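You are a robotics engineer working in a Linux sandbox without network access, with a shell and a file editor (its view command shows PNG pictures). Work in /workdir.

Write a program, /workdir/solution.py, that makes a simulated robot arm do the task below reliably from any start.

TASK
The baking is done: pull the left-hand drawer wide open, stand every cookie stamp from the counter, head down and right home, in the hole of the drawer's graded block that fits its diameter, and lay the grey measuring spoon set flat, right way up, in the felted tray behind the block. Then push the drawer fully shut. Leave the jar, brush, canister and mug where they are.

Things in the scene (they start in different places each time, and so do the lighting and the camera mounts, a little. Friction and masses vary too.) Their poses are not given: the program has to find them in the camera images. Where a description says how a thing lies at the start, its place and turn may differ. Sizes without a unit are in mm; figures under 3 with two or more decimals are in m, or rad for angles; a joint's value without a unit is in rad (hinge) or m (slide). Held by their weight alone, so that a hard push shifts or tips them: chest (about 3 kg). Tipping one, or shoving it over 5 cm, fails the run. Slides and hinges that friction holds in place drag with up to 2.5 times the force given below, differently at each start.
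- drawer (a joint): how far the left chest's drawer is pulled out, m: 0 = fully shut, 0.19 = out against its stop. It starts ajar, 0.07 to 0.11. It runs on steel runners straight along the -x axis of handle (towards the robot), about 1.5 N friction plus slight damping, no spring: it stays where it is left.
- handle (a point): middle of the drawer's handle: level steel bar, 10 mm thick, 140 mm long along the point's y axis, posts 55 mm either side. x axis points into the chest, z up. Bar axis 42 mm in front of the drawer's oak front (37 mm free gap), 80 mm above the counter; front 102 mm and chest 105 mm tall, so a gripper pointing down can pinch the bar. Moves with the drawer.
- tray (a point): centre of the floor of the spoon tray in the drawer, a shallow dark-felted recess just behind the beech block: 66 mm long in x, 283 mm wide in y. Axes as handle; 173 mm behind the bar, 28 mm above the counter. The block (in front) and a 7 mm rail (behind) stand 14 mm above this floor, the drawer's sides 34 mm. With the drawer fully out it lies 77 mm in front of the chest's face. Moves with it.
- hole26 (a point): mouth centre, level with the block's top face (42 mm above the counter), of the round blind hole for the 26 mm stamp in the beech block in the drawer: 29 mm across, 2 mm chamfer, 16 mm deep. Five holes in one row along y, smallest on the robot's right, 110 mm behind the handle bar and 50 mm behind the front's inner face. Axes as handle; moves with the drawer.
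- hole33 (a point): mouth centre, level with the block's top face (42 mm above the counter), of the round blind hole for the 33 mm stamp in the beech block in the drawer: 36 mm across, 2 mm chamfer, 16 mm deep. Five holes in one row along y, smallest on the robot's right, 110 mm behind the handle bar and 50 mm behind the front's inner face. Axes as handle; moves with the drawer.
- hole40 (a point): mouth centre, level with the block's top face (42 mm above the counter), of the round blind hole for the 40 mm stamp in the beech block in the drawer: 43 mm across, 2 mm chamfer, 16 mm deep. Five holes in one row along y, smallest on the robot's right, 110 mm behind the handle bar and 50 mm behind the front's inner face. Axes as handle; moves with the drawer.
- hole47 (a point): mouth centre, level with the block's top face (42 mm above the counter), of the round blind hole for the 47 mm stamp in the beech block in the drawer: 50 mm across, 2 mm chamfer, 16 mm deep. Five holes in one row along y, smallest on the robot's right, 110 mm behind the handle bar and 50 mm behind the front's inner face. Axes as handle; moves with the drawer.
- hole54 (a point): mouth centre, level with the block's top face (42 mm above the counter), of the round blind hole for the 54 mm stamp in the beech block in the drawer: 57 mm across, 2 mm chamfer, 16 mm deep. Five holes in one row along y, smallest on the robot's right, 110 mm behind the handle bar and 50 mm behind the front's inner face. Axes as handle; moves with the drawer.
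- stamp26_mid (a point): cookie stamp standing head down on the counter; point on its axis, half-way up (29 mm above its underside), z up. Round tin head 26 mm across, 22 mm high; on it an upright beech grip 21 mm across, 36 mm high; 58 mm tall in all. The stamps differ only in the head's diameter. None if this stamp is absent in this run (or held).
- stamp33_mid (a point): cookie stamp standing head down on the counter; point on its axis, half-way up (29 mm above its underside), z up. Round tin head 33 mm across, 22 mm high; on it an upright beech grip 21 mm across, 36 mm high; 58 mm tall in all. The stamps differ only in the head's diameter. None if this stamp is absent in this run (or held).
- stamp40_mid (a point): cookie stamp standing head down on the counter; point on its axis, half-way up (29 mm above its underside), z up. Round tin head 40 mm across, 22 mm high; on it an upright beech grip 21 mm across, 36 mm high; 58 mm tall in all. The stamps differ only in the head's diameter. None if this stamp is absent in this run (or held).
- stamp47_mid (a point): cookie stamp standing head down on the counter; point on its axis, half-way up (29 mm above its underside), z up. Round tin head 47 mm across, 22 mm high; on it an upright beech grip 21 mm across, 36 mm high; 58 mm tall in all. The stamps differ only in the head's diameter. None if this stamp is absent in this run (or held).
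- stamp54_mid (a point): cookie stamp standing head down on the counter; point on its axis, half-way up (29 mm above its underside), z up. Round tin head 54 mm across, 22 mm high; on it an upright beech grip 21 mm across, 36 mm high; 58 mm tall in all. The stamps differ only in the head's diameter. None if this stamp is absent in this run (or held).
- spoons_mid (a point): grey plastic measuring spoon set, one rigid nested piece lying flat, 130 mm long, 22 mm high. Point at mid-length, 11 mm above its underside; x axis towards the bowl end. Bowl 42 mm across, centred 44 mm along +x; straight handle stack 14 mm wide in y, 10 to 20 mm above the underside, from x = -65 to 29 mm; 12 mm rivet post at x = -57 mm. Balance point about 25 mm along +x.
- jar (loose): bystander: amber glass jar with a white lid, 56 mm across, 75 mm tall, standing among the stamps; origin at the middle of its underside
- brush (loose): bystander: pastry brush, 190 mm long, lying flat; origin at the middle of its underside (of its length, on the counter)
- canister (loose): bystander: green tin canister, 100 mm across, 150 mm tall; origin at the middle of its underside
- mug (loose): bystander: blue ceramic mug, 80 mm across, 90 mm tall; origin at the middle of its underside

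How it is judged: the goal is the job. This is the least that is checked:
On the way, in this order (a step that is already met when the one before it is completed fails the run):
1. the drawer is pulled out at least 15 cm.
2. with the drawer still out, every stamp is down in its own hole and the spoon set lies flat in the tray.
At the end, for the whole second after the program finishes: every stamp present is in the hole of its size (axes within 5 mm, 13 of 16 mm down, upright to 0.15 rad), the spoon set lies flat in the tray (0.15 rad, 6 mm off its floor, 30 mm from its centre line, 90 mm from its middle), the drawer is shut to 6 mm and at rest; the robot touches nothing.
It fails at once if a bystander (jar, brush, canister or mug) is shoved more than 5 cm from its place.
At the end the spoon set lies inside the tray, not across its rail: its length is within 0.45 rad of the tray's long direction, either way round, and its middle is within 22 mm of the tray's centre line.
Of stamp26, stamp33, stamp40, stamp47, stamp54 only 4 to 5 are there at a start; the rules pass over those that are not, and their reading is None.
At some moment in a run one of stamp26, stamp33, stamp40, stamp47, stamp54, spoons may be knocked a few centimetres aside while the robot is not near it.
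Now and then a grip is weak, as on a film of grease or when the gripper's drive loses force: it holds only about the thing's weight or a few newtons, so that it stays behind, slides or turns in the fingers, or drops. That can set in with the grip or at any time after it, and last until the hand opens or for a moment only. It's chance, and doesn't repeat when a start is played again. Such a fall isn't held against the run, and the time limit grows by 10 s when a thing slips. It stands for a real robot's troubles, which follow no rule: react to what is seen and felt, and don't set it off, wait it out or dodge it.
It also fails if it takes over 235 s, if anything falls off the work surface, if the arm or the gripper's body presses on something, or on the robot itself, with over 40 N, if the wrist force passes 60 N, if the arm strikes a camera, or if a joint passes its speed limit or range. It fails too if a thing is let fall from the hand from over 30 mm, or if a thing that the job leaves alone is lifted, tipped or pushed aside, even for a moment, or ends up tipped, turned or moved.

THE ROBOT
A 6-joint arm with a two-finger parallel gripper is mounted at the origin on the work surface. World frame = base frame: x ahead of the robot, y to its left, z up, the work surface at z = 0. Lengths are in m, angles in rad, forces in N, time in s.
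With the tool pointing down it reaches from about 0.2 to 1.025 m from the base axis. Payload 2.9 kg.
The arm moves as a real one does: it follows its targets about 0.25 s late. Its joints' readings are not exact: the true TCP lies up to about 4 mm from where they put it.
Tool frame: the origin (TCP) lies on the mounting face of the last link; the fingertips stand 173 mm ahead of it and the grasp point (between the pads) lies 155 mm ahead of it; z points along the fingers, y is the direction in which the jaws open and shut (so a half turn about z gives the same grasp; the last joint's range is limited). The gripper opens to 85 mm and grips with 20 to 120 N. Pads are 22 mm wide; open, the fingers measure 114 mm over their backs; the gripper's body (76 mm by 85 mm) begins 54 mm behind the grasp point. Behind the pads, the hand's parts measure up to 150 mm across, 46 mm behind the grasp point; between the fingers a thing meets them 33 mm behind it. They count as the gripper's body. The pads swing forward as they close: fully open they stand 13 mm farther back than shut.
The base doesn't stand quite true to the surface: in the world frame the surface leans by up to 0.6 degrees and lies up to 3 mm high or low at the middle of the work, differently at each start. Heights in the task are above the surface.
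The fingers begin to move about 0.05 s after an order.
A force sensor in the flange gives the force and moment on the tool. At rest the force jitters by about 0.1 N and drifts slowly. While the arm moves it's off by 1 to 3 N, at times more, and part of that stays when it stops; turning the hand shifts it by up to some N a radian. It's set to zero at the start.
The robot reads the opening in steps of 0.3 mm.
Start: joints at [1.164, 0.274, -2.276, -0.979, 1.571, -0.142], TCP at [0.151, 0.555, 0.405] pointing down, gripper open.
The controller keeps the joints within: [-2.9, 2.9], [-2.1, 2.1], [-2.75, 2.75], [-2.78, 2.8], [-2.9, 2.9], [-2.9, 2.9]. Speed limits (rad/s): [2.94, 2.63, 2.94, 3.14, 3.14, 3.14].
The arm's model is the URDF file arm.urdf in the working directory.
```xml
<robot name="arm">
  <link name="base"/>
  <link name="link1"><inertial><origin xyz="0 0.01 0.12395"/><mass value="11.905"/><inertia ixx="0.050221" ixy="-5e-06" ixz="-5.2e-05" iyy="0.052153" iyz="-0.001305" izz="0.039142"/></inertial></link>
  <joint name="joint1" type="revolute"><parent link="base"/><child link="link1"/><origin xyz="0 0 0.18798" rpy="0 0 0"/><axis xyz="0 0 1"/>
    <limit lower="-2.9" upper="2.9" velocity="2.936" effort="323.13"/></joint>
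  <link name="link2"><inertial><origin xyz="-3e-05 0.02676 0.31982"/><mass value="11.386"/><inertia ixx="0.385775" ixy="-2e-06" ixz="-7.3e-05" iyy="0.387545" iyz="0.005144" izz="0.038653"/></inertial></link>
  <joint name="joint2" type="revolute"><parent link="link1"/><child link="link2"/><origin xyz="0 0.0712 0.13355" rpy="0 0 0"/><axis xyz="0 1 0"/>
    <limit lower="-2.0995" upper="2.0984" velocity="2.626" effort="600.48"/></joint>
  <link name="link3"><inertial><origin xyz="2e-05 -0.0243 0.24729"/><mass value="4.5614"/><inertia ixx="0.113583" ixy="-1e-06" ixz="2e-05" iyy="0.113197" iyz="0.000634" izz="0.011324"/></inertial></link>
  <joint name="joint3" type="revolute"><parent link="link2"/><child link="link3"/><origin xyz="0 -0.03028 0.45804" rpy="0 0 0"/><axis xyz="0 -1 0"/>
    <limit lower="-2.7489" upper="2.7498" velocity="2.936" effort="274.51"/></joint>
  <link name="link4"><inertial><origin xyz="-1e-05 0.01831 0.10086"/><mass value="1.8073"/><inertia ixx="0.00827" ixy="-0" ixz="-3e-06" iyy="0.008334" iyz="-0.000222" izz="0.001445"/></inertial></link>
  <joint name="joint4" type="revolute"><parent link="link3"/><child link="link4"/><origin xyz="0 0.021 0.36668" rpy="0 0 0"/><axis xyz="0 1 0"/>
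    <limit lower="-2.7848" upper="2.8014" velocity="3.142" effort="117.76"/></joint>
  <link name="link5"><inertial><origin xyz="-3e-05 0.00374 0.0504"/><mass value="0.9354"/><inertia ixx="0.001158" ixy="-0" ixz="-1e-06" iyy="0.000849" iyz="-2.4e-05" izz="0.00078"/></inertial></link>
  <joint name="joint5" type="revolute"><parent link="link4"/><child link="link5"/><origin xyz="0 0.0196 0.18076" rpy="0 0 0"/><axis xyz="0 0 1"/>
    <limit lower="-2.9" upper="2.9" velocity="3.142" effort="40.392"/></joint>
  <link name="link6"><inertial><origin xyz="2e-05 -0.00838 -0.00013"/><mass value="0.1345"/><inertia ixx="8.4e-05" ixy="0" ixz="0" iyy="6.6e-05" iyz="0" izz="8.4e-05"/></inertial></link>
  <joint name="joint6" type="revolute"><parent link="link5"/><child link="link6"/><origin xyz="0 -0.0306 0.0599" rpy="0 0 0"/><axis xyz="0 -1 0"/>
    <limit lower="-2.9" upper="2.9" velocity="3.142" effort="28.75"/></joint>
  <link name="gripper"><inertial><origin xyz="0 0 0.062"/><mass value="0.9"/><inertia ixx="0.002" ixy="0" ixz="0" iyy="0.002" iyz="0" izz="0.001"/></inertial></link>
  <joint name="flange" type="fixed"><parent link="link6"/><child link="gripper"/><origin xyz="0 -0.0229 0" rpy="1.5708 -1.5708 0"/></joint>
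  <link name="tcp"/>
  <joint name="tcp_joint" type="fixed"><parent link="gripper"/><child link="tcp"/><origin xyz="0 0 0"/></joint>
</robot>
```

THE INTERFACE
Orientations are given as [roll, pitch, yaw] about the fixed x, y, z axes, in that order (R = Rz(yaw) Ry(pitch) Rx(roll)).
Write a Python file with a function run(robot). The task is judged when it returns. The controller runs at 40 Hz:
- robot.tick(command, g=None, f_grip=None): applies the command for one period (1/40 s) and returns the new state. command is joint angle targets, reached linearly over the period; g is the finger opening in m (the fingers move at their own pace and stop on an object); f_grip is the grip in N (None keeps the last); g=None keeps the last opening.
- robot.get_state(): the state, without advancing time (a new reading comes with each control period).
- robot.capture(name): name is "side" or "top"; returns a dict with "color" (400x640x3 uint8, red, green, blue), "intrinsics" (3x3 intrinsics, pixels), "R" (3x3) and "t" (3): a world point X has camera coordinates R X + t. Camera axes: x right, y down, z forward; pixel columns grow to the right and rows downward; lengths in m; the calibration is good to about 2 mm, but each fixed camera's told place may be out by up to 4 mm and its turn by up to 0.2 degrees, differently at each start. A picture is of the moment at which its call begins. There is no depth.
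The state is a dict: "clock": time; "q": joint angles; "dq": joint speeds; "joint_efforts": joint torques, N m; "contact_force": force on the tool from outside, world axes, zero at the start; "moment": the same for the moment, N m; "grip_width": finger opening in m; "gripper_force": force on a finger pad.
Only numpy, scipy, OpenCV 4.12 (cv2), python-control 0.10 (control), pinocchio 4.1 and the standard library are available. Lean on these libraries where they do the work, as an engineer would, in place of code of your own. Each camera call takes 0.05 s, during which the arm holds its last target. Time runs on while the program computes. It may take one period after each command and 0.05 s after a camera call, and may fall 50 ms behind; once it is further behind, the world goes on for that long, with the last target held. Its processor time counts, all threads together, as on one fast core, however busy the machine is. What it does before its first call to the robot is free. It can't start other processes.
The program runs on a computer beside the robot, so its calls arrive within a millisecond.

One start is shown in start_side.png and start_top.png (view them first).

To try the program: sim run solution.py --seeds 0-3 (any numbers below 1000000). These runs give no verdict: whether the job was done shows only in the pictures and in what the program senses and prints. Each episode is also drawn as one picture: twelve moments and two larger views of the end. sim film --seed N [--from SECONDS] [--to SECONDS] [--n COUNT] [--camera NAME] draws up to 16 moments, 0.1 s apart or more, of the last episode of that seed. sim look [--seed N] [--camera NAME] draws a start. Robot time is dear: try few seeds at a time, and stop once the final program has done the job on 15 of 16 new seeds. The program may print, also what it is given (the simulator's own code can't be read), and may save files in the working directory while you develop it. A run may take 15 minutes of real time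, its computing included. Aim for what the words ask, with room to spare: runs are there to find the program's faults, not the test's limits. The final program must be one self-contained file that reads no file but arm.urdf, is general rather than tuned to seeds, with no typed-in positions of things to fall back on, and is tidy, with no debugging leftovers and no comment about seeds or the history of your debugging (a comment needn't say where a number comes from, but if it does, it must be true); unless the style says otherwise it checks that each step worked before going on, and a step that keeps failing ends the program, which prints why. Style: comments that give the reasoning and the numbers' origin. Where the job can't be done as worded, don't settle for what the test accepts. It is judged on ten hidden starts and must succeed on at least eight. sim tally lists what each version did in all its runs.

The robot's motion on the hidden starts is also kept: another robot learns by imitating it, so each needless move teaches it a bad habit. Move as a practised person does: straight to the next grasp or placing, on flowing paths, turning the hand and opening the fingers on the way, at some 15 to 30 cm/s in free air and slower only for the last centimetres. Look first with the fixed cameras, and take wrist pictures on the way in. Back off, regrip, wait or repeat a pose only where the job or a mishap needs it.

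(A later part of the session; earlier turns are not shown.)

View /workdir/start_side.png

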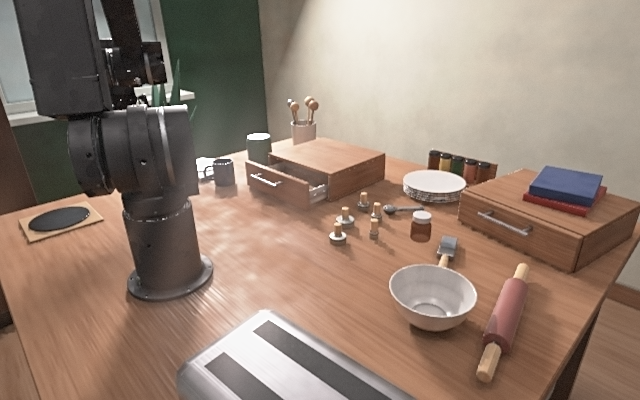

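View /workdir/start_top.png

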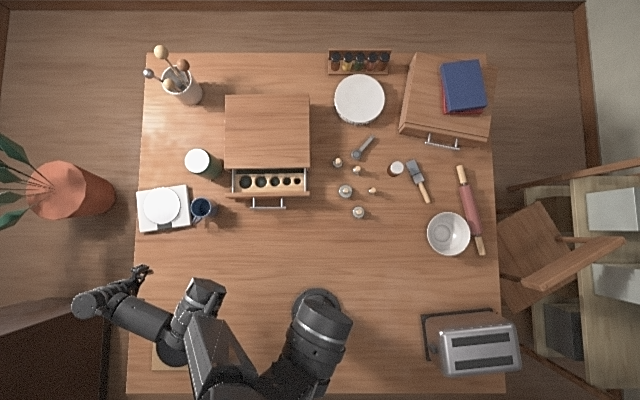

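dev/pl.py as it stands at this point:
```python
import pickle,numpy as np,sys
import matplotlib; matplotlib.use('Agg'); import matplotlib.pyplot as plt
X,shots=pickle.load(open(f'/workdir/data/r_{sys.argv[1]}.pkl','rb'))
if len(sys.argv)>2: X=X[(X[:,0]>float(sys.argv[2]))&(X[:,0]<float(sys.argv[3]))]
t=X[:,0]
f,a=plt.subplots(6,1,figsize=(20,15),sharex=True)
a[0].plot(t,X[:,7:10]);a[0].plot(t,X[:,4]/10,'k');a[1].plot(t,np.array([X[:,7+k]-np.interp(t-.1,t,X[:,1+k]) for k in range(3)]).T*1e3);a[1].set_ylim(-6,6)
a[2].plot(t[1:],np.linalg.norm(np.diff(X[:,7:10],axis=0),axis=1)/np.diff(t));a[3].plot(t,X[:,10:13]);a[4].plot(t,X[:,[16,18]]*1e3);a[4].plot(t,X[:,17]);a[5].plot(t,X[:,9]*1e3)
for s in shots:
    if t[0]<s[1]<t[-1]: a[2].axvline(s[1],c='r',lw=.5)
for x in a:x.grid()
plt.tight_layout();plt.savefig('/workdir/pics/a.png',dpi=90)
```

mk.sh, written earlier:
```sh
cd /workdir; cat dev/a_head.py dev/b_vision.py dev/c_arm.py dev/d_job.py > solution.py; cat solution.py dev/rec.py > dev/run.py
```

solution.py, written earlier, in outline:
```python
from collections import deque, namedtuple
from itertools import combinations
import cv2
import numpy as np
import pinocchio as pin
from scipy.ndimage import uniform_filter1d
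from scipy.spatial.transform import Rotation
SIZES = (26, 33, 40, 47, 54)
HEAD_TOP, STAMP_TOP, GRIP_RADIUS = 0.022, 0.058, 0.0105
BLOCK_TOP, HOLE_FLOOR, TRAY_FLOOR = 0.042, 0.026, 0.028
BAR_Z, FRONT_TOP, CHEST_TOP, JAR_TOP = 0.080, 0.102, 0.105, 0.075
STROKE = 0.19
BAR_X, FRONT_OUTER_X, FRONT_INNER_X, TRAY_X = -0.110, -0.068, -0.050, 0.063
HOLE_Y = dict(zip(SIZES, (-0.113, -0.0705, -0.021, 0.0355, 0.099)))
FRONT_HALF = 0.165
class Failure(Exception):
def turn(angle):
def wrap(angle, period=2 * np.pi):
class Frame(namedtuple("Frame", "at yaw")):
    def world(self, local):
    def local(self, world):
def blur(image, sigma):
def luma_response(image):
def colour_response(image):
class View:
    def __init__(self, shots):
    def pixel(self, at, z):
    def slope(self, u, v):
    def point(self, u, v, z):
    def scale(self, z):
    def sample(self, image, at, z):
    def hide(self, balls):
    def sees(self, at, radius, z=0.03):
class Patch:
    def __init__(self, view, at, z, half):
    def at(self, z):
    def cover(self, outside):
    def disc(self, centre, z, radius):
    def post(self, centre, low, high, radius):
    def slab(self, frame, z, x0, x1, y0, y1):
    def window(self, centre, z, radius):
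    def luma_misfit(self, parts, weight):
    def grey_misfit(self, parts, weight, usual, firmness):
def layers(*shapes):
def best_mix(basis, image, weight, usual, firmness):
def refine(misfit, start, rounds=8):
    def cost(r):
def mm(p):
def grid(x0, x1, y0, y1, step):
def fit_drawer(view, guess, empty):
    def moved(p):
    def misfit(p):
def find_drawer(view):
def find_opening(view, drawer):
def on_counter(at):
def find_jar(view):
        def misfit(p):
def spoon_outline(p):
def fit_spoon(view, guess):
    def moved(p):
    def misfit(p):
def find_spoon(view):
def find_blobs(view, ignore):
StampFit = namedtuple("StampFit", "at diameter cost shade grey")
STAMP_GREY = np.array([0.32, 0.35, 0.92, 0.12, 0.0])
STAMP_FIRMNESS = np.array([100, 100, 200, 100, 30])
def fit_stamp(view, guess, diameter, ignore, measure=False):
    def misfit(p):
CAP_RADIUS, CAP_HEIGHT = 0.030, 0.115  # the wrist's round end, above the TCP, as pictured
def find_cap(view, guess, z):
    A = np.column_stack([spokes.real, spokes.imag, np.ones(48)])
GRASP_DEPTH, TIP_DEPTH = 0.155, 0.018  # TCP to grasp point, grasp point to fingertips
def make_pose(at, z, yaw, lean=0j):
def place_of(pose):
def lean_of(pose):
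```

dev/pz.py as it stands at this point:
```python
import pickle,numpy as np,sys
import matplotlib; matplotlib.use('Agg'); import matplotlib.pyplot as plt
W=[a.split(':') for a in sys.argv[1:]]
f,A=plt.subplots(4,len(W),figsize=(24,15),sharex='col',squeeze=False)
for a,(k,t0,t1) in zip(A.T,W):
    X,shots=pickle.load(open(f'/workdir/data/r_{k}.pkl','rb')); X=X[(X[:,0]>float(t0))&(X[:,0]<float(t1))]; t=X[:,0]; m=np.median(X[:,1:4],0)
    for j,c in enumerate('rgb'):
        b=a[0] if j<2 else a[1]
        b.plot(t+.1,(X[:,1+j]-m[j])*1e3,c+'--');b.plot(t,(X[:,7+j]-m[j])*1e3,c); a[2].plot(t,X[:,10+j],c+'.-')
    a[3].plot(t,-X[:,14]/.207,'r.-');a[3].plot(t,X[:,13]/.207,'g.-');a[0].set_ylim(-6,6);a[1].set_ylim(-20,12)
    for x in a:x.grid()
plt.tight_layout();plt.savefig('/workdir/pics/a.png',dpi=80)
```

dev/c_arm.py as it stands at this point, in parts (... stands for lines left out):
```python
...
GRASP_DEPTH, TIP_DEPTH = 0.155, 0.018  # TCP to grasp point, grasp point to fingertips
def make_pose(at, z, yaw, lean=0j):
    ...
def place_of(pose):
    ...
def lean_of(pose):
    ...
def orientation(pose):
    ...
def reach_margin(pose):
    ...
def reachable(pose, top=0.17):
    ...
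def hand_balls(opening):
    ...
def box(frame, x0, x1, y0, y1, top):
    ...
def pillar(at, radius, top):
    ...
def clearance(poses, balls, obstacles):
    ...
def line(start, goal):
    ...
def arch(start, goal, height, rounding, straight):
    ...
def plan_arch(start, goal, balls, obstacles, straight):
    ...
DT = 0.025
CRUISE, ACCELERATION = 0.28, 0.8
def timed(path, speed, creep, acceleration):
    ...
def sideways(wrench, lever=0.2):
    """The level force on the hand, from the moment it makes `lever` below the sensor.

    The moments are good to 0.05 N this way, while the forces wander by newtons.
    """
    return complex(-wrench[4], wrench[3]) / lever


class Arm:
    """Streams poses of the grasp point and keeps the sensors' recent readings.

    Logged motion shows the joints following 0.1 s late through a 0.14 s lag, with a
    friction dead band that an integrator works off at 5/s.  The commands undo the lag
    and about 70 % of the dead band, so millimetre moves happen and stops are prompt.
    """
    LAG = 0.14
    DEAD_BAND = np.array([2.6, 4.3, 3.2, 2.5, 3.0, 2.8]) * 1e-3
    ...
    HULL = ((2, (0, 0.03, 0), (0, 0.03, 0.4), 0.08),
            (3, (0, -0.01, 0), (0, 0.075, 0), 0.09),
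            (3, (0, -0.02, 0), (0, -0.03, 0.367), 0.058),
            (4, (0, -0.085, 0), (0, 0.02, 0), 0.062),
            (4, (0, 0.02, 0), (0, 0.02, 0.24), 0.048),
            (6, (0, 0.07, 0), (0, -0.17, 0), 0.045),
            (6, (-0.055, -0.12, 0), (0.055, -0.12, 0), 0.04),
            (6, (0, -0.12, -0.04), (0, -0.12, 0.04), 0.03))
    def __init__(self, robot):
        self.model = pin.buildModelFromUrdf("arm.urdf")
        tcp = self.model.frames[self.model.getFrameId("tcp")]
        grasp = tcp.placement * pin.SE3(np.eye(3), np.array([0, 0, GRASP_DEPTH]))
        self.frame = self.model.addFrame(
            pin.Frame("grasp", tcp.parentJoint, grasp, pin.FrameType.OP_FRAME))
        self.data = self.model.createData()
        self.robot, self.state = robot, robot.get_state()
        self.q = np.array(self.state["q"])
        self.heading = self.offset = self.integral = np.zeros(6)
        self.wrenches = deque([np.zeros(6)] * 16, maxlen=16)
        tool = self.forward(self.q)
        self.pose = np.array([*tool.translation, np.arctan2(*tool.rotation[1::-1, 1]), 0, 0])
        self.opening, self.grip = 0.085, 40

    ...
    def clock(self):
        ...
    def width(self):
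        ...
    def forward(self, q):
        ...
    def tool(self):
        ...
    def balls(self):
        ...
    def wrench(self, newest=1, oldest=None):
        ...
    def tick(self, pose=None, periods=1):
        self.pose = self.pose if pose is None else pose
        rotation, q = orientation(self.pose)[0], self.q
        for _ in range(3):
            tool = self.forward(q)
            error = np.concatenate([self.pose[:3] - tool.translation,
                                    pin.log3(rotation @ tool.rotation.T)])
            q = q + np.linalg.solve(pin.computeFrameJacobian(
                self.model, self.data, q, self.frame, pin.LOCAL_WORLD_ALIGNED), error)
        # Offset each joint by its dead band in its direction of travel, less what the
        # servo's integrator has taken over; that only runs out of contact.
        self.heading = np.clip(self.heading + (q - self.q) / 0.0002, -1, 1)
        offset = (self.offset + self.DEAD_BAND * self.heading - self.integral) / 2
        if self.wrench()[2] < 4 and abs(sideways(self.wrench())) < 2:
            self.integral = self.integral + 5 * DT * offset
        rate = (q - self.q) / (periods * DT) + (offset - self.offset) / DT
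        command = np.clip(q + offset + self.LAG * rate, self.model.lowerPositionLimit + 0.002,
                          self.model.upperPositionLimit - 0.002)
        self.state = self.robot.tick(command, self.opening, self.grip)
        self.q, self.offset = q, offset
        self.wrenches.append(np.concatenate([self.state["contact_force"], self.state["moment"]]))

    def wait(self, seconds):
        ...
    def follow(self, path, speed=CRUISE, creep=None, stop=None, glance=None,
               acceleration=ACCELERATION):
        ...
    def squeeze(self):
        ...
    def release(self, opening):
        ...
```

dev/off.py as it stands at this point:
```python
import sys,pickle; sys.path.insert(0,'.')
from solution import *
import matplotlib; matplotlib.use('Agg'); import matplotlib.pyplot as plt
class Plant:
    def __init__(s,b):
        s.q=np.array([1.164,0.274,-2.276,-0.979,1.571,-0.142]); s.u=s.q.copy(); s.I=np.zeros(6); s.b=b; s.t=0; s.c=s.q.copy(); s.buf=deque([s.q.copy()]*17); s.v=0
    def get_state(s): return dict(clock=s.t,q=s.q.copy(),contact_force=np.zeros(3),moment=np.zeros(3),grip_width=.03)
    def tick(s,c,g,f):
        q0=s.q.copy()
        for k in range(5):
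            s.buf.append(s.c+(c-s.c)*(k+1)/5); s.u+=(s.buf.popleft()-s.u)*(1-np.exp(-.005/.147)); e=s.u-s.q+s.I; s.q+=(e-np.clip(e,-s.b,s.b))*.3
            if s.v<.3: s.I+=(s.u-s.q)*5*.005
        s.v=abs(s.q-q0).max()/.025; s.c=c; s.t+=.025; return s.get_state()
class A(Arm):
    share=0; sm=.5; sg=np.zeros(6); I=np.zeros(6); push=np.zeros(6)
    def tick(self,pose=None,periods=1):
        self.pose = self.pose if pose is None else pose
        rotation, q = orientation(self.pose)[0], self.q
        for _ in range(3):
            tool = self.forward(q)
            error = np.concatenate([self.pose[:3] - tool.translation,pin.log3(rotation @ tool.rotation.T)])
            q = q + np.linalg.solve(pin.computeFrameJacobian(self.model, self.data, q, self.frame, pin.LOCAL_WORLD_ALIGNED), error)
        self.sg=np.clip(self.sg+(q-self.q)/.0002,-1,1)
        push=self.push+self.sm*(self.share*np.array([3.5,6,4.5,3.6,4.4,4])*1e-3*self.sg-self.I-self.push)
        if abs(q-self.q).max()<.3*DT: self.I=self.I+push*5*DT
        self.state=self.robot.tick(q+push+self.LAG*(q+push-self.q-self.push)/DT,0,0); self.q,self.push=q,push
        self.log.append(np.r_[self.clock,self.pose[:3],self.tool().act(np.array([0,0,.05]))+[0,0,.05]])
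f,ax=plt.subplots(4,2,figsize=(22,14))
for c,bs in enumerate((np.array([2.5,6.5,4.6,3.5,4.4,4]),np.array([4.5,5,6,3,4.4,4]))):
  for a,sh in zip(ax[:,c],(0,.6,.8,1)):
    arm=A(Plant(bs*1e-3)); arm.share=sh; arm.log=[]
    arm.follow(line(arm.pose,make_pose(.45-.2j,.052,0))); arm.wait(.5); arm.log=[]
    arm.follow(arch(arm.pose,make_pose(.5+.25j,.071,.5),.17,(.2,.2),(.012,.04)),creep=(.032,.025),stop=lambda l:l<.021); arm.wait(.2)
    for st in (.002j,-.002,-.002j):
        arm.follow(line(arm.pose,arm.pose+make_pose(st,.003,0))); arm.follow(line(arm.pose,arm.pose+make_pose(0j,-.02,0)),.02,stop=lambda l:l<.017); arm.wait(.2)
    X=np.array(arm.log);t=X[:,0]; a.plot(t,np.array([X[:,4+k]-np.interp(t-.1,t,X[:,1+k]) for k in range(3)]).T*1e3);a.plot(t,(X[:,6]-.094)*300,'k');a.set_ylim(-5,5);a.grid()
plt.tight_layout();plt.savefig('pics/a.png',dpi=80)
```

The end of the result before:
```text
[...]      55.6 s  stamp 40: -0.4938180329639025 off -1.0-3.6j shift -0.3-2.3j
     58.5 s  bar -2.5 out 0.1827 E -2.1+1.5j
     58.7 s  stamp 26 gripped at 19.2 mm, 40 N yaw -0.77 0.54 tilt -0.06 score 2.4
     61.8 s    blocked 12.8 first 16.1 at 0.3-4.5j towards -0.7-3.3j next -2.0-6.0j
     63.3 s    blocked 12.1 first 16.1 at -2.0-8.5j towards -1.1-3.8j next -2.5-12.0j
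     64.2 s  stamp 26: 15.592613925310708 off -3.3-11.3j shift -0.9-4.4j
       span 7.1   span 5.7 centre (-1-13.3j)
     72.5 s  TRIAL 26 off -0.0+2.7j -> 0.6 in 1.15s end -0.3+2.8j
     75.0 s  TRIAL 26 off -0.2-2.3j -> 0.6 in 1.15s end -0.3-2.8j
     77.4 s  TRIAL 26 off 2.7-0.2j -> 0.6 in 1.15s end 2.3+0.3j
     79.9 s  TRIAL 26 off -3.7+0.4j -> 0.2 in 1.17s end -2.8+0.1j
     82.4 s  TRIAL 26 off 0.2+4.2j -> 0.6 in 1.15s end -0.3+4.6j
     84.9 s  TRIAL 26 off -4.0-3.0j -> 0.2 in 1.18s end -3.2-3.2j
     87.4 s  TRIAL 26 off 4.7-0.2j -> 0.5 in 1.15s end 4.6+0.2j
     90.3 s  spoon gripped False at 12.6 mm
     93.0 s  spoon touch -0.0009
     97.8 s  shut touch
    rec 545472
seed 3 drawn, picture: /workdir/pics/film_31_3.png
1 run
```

```bash
cd /workdir; sed -i 's/a\[0\].set_ylim(-6,6)/a[0].set_ylim(-8,8)/' dev/pz.py; python3 dev/pz.py 545472:10.5:12.4 545472:18:19.5 545472:28.9:33.2 545472:52.7:55.7 545472:60.8:64.3
```

View /workdir/pics/a.png

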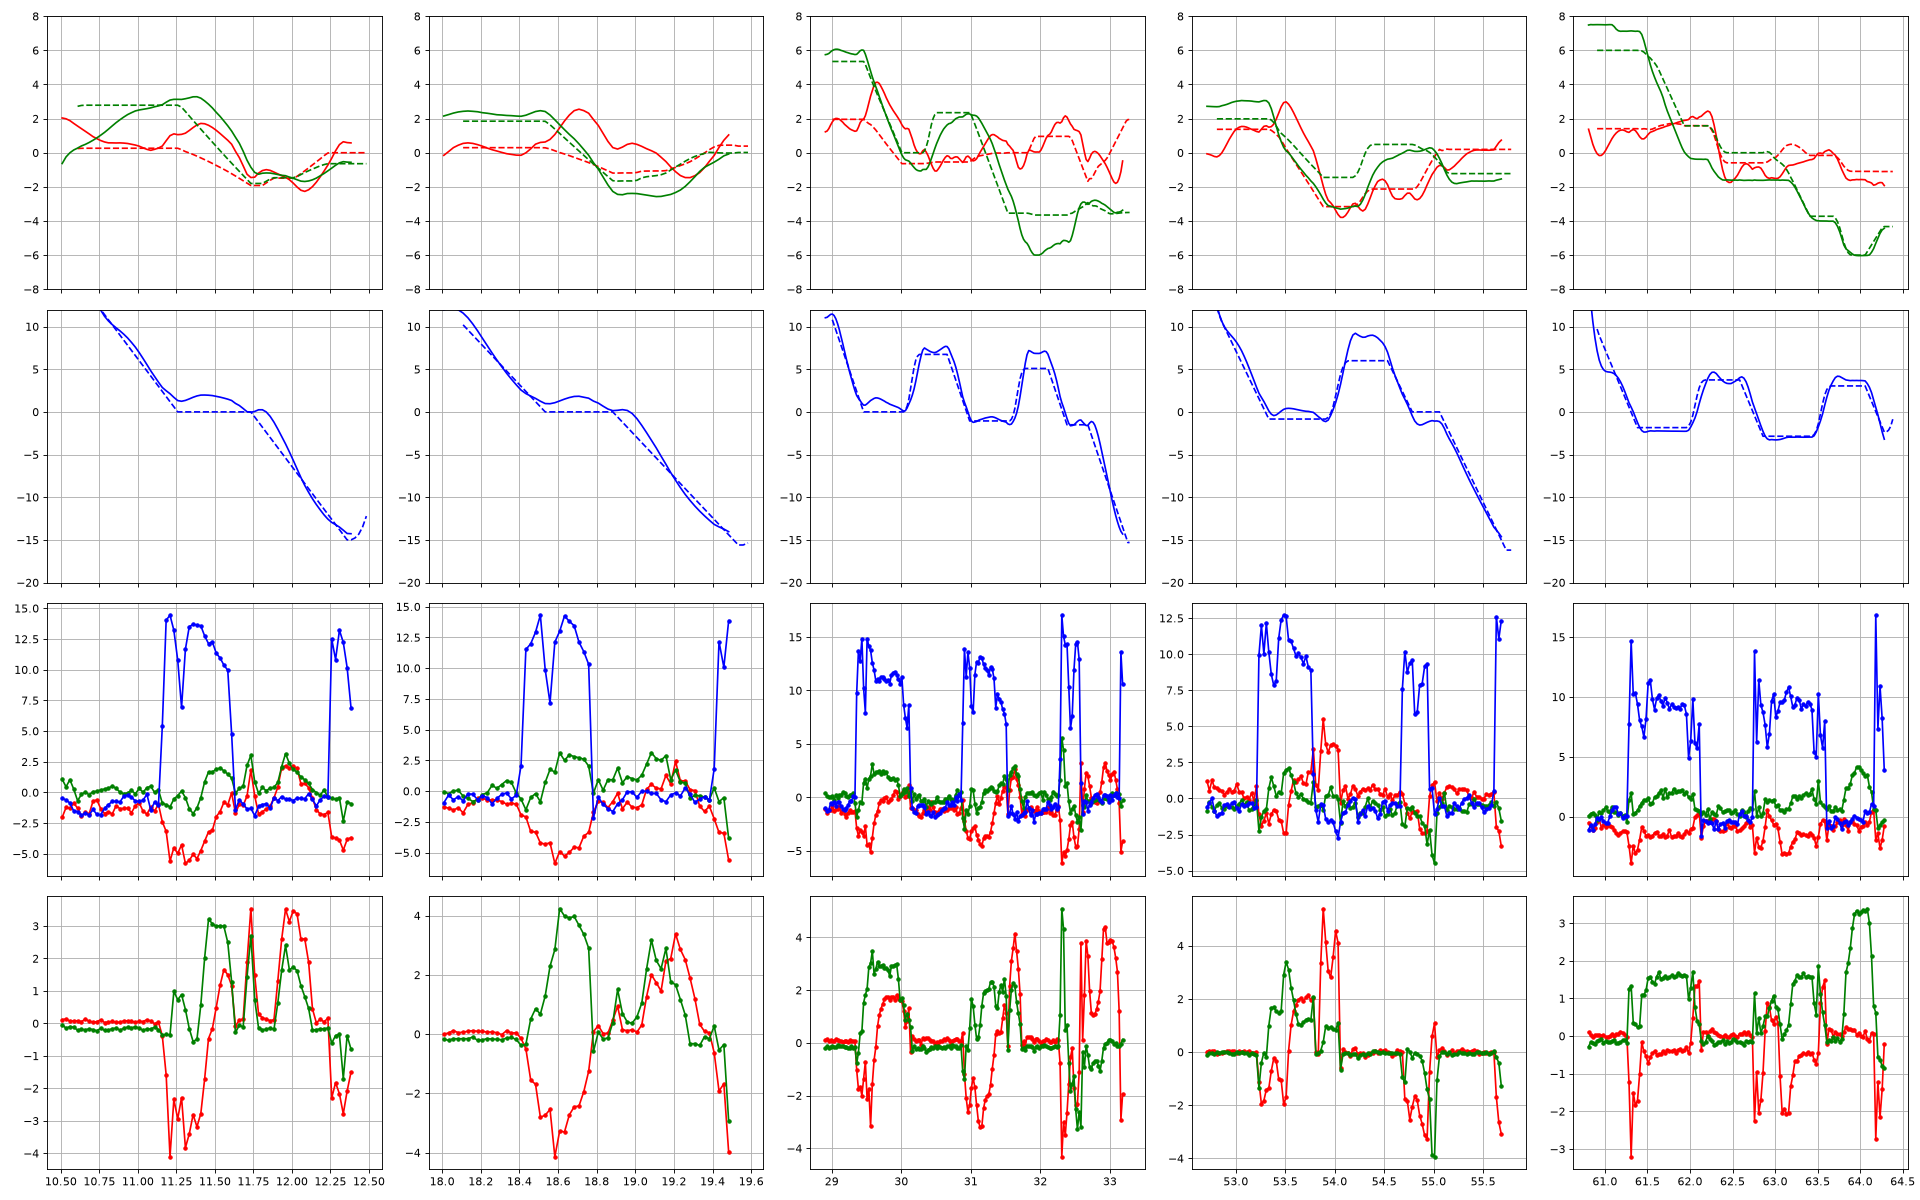

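```bash
cd /workdir; python3 - <<'E'
s=open('dev/c_arm.py').read()
a=s.index("        # Offset each joint by"); b=s.index("        self.wrenches.append(")
s=s[:a]+'''        speed = (q - self.q) / (periods * DT)
        offset = (self.offset + self.friction_offset(speed)) / 2
        command = q + offset + self.LAG * (speed + (offset - self.offset) / DT)
        command = np.clip(command, self.model.lowerPositionLimit + 0.002,
                          self.model.upperPositionLimit - 0.002)
        before = np.array(self.state["q"])
        self.state = self.robot.tick(command, self.opening, self.grip)
        self.q, self.offset, self.moved = q, offset, (self.state["q"] - before) / periods
        self.sent.extend((q - speed * DT * k + offset, offset) for k in range(periods)[::-1])
'''+s[b:]
s=s.replace("    def tick(self",'''    def friction_offset(self, speed):
        """What each joint's target needs in addition to carry it through its dead band.

        The servo's integrator is followed by adding up the joint's error, and is known
        outright whenever the joint slides.  It rests in contact and at speed.
        """
        wrench = self.wrench()
        slow = abs(speed).max() < 0.3
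        rate = 5 * DT * (slow and wrench[2] < 4 and abs(sideways(wrench)) < 2)
        error = self.sent[0][0] - self.state["q"]
        load = np.clip(self.integral + (1 + rate) * error, -self.DEAD_BAND, self.DEAD_BAND)
        sliding = abs(self.moved) > 0.0001
        self.integral = np.where(sliding, self.DEAD_BAND * np.sign(self.moved), load) - error
        pending = rate * sum(offset for _, offset in list(self.sent)[1:])
        needed = self.DEAD_BAND * np.sign(speed) - self.integral - pending
        return slow * np.minimum(1, abs(speed) / 0.006) * needed

    def tick(self''')
s=s.replace("self.heading = self.offset = self.integral = np.zeros(6)","self.moved = self.offset = self.integral = np.zeros(6)\n        self.sent = deque([(self.q, self.offset)] * 5, maxlen=5)  # targets of the last 0.1 s")
s=s.replace("np.array([2.6, 4.3, 3.2, 2.5, 3.0, 2.8])","np.array([2.8, 4.5, 3.8, 3.1, 3.4, 3.4])")
open('dev/c_arm.py','w').write(s)
E
sh dev/mk.sh; python3 - <<'E'
s=open('dev/off.py').read()
a=s.index("class A(Arm)")
s=s[:a].replace("if s.v<.3:","if s.v<.3 and not s.c_:").replace("contact_force=np.zeros(3)","contact_force=np.array([0,0,9.*s.c_])").replace("class Plant:","class Plant:\n    c_=False")+'''
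class A(Arm):
    def tick(s,*a):
        Arm.tick(s,*a); s.log.append(np.r_[s.clock,s.pose[:3],s.tool().act(np.array([0,0,.05]))+[0,0,.05]])
f,ax=plt.subplots(3,2,figsize=(22,14))
for c,bs in enumerate((np.array([2.5,6.5,4.6,3.5,4.4,4]),np.array([4,5,5,3.7,4.4,4]))):
  for a,sh in zip(ax[:,c],(0,.8,1)):
    P=Plant(bs*1e-3); arm=A(P); arm.DEAD_BAND=Arm.DEAD_BAND*sh; arm.log=[]
    if not sh: arm.friction_offset=lambda s:0
    arm.follow(line(arm.pose,make_pose(.45-.2j,.052,0))); arm.wait(.5); arm.log=[]
    arm.follow(arch(arm.pose,make_pose(.5+.25j,.071,.5),.17,(.2,.2),(.012,.04)),creep=(.032,.025),stop=lambda l:l<.021)
    for st in (1j,-1,-1j,1+1j):
        P.c_=True
        for k in range(14): arm.tick(arm.pose+make_pose(st/abs(st)*.008*DT,0,0))
        arm.wait(.15); P.c_=False
        arm.follow(line(arm.pose,arm.pose+make_pose(0j,.006,0)));arm.follow(line(arm.pose,arm.pose+make_pose(st*.002j,0,0)),.02);arm.wait(.15); arm.follow(line(arm.pose,arm.pose+make_pose(0j,-.02,0)),.024,stop=lambda l:l<.0145)
    X=np.array(arm.log);t=X[:,0]; a.plot(t,np.array([X[:,4+k]-np.interp(t-.1,t,X[:,1+k]) for k in range(3)]).T*1e3);a.plot(t,(X[:,6]-.094)*300,'k');a.set_ylim(-5,5);a.grid()
plt.tight_layout();plt.savefig('pics/a.png',dpi=80)
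'''
open('dev/off.py','w').write(s)
E
python3 dev/off.py
```

View /workdir/pics/a.png

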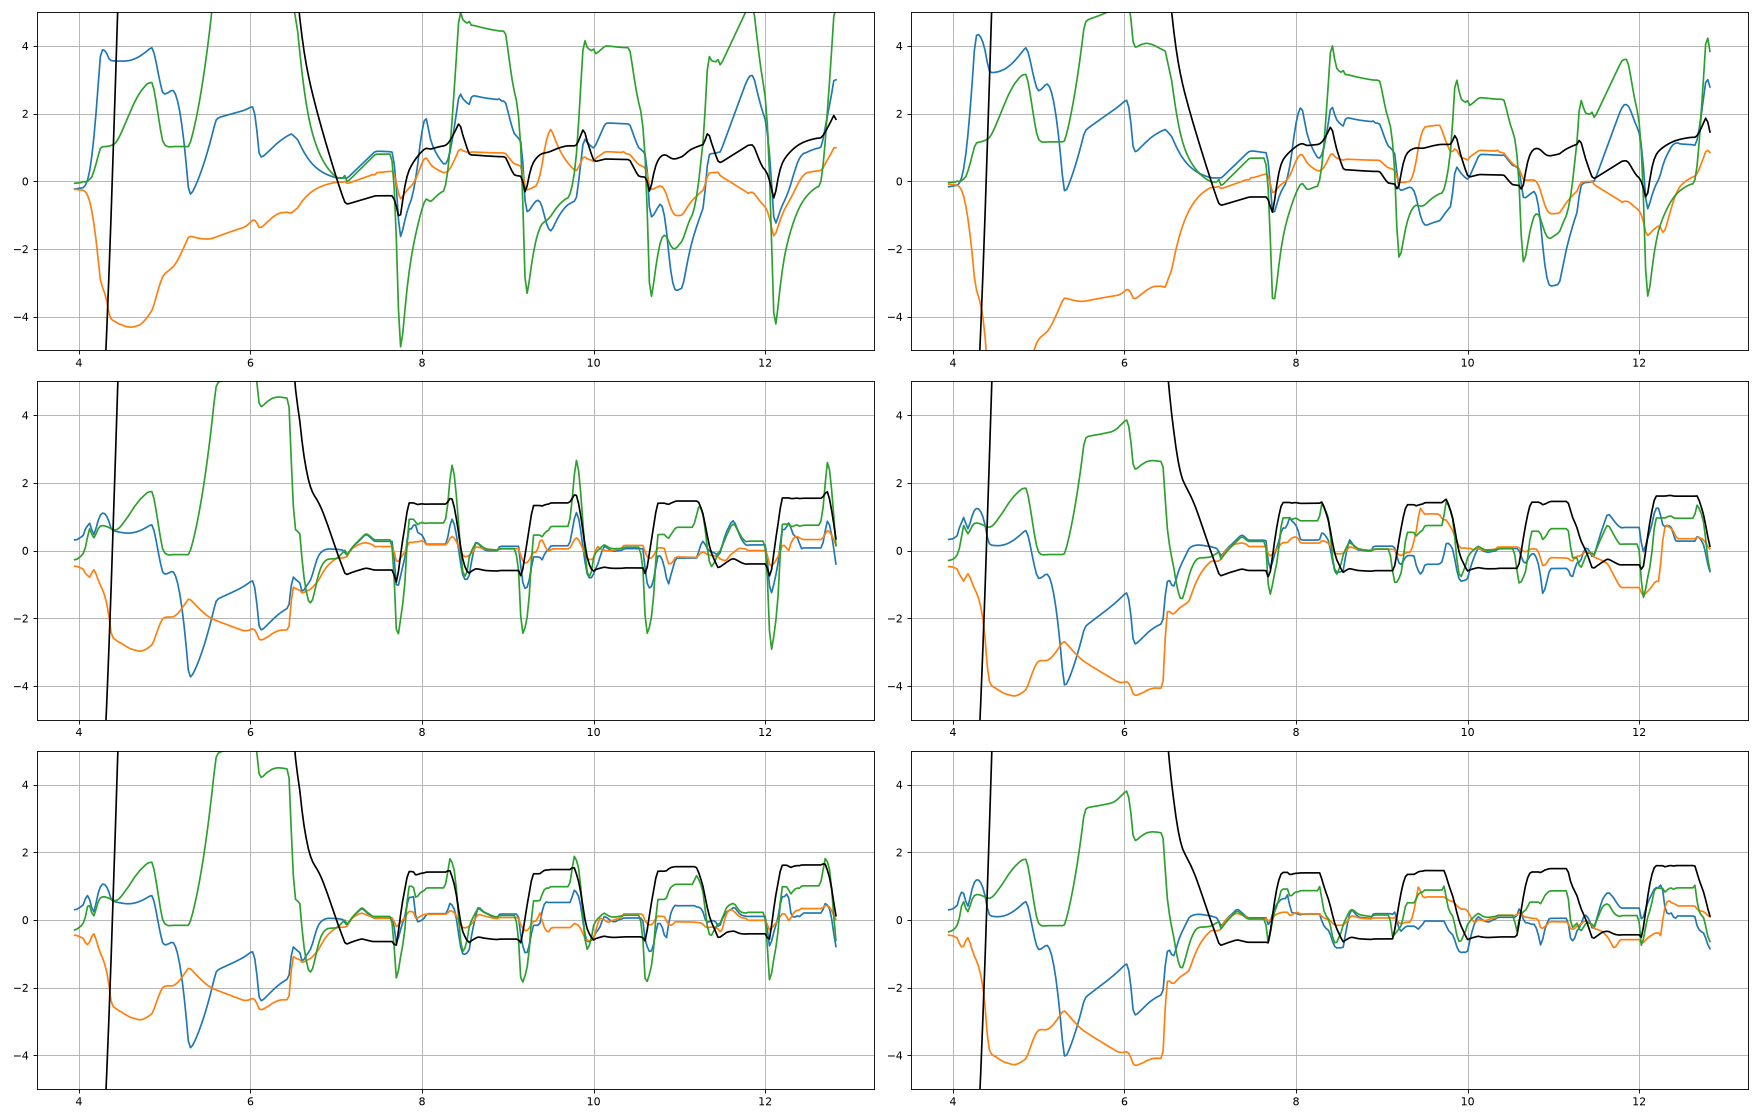

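```bash
cd /workdir; cat > dev/dr.py <<'E'
import sys,pickle; sys.path.insert(0,'.')
from solution import *
for key in sys.argv[1:]:
    X,shots=pickle.load(open(f'data/r_{key}.pkl','rb'))
    class R:
        k=0
        def get_state(s): return dict(q=shots[0][2],clock=0)
        def capture(s,n): s.k+=1; return shots[s.k-1][3]
    J=Job(R()); D=Frame(J.shut.world(-.185),J.drawer.yaw)
    for n,t,q,c in shots[3:9]:
        J.arm.state=dict(q=q,clock=t); v=J.look(); f=fit_drawer(v,D,SIZES); g=fit_drawer(v,D,())
        print('%.1f'%t,np.round(J.shut.local(f.at)*1e3,1),'%.4f'%(f.yaw-D.yaw),'bar only',np.round(J.shut.local(g.at)*1e3,1),[s for s in SIZES if v.sees(D.world(1j*HOLE_Y[s]),s/2e3)],np.round((J.to_arm(D.at)-D.at)*1e3,1))
E
python3 dev/dr.py 545472 851361 654885; python3 dev/pl.py 654885 2.5 7
```

View /workdir/pics/a.png

```text
  0.0 s  stamps (26, 40, 47, 54), measured [23.  40.9 47.  55.2] mm
2.3 (-179.6-1.3j) -0.0223 bar only (-188.6-16.2j) [26, 33, 40] (-0.1+1j)
3.3 (-184.4-2.9j) -0.0163 bar only (-191+0.3j) [26, 33] (-0.7+1.3j)
4.9 (-183-0.3j) -0.0136 bar only (-186.3+3j) [26, 33] (-1.3+1.3j)
6.3 (-184.5-0j) 0.0004 bar only (-185.6-3.2j) [26, 33, 40, 47, 54] (-1.3+1.4j)
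7.6 (-184.6-0.1j) 0.0009 bar only (-185.8-3.4j) [26, 33, 40, 47, 54] (-1.3+1.4j)
10.0 (-187.2-1.5j) 0.0211 bar only (-193.1+8j) [26, 33] (-1.4+1.5j)
  0.0 s  stamps (26, 40, 47, 54), measured [29.3 38.  44.4 54. ] mm
2.4 (-184.1-2.2j) 0.0358 bar only (-202.4-3.6j) [26, 33, 40] (-2.7-4.3j)
3.4 (-195.4+9.7j) -0.0126 bar only (-195.7+9.6j) [26] (-3-4.9j)
5.0 (-183.5+0.2j) -0.0014 bar only (-184.4+1.9j) [26, 33, 54] (-3.4-5.2j)
6.7 (-183.6+0.2j) -0.0012 bar only (-184.2-0.7j) [26, 33, 40, 47, 54] (-3.3-5j)
8.0 (-183.6+0.2j) -0.0016 bar only (-184.2-0.7j) [26, 33, 40, 47, 54] (-3.3-5j)
10.7 (-183.4-0.6j) 0.0004 bar only (-189.2+9.2j) [26, 33] (-3.8-4.8j)
  0.0 s  stamps (26, 33, 40, 47, 54), measured [21.7 34.5 41.1 48.  53.8] mm
2.7 (-189.4+3.5j) 0.0870 bar only (-192.5-2.4j) [26, 33] (4.5-6.8j)
3.7 (-190-2.6j) 0.0556 bar only (-185+0j) [26] (4.3-6.7j)
5.4 (-183.6+1.1j) 0.0013 bar only (-185+0j) [26, 33, 54] (4.3-6.7j)
7.2 (-183.7+1.1j) 0.0005 bar only (-183.6-0.9j) [26, 33, 40, 47, 54] (4.2-6.5j)
8.4 (-183.7+1.2j) 0.0006 bar only (-183.6-1j) [26, 33, 40, 47, 54] (4.2-6.5j)
11.1 (-184.6+1j) 0.0120 bar only (-181.7-6.8j) [26, 33] (4-6.4j)
```

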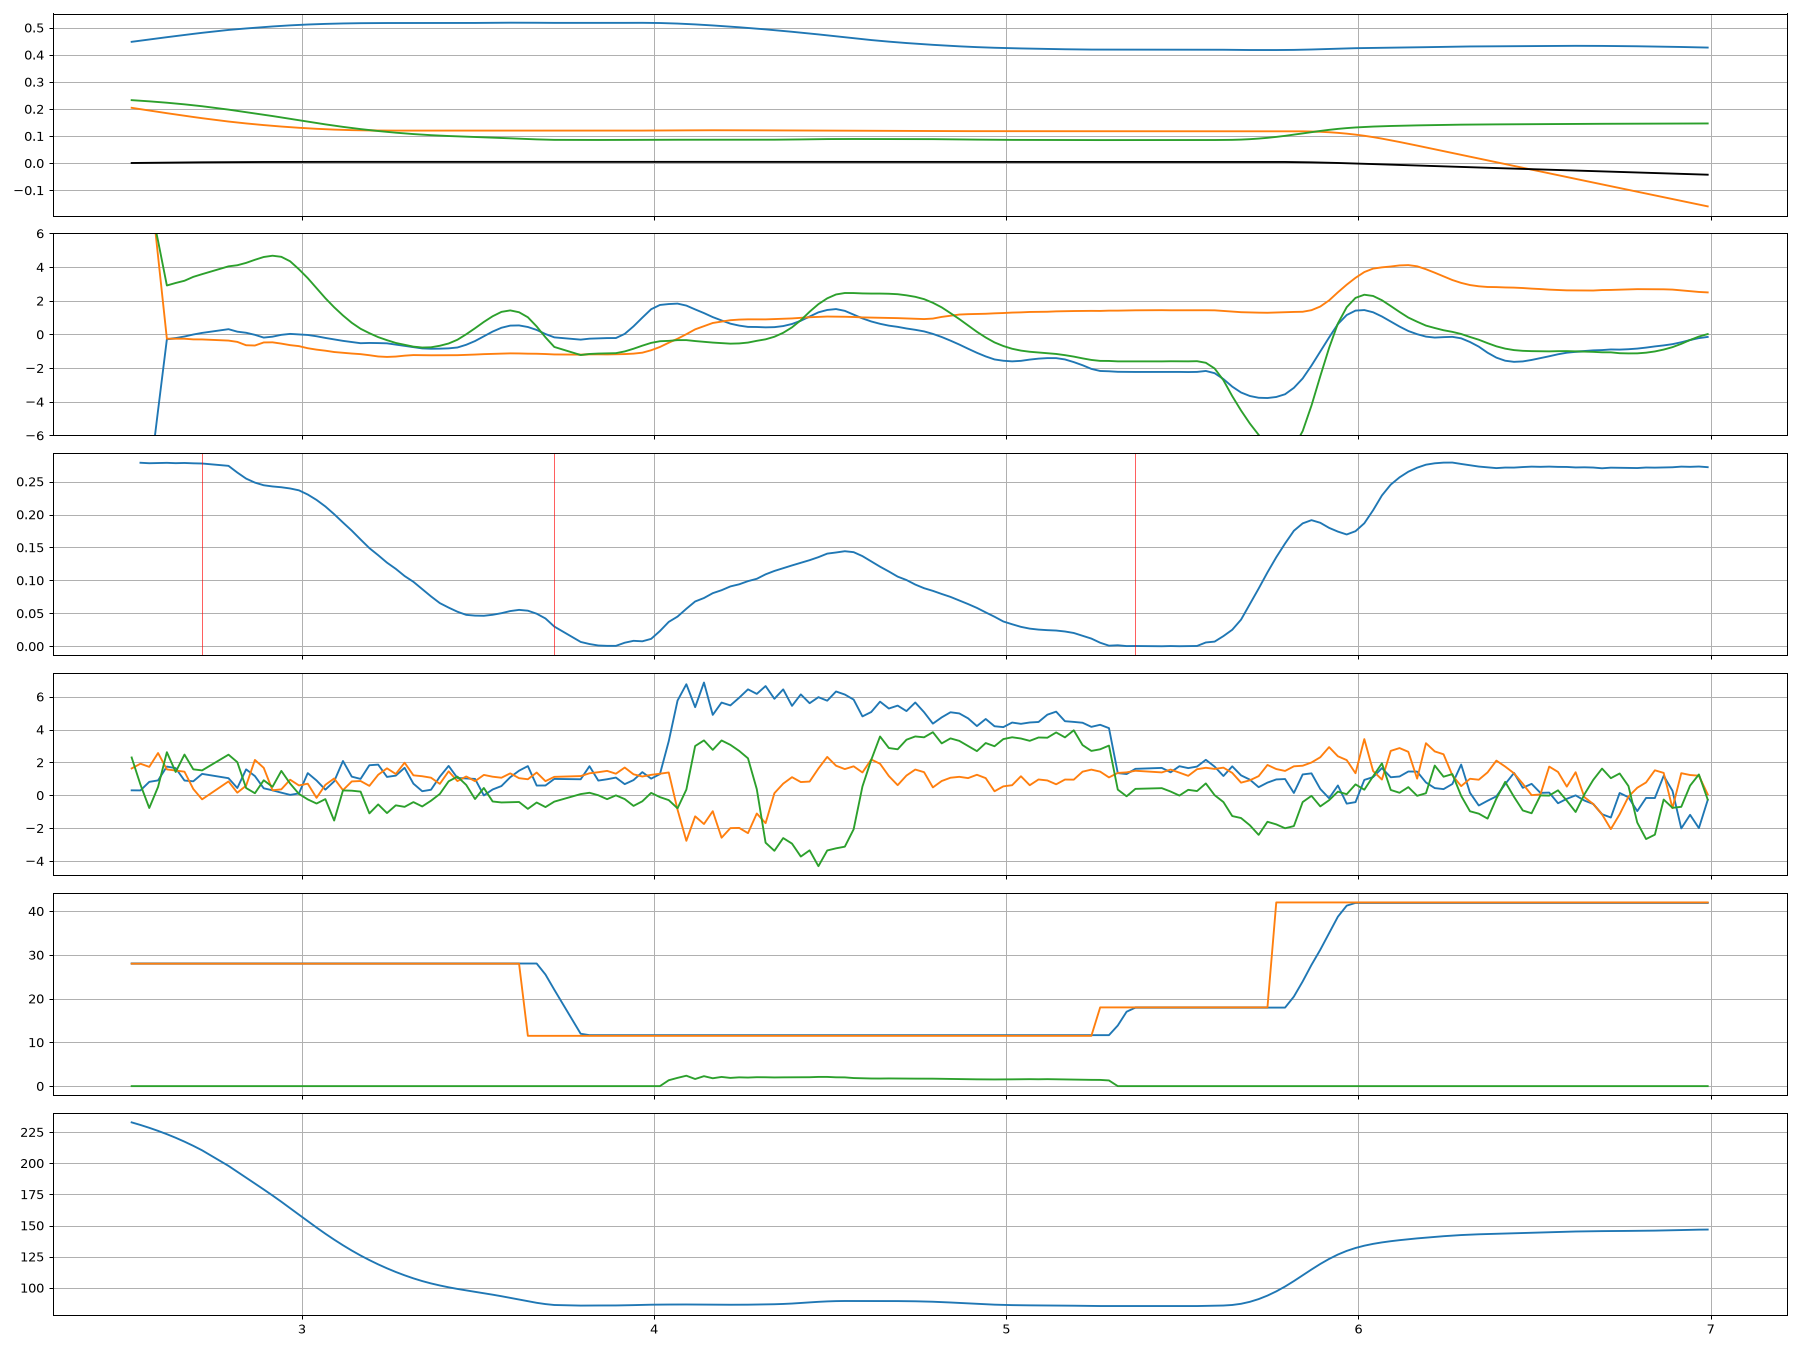

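```bash
cd /workdir; cat > dev/dr2.py <<'E'
import sys,pickle; sys.path.insert(0,'.')
from solution import *
import matplotlib; matplotlib.use('Agg'); import matplotlib.pyplot as plt
f,ax=plt.subplots(3,3,figsize=(22,16))
for a,key in zip(ax.T,sys.argv[1:]):
    X,shots=pickle.load(open(f'data/r_{key}.pkl','rb'))
    v=View([s[3] for s in shots[:3]]); D=find_drawer(v); D=Frame(D.world(find_opening(v,D)-.185),D.yaw); c=shots[7][3]; v=View([c]); D=fit_drawer(v,D,SIZES)
    g=grid(-.13,.15,-.18,.18,.0005); im=np.dstack([v.sample(c['color'][...,k].copy(),D.world(g),.042) for k in range(3)])
    a[0].imshow(im,origin='lower',extent=[-180,180,-130,150])
    a[1].plot(g[:,0].real*1e3,v.sample(v.plain,D.world(g),.042)[:,100:250].mean(1));a[1].plot(g[:,0].real*1e3,v.sample(v.plain,D.world(g),.102)[:,100:200].mean(1));a[1].set_xticks(np.arange(-130,150,20));a[1].grid()
    a[2].plot(g[0].imag*1e3,v.sample(v.plain,D.world(g),.062)[350:420].mean(0));a[2].set_xticks(np.arange(-180,180,20));a[2].grid()
plt.tight_layout();plt.savefig('pics/a.png',dpi=85)
E
python3 dev/dr2.py 545472 851361 654885
```

View /workdir/pics/a.png

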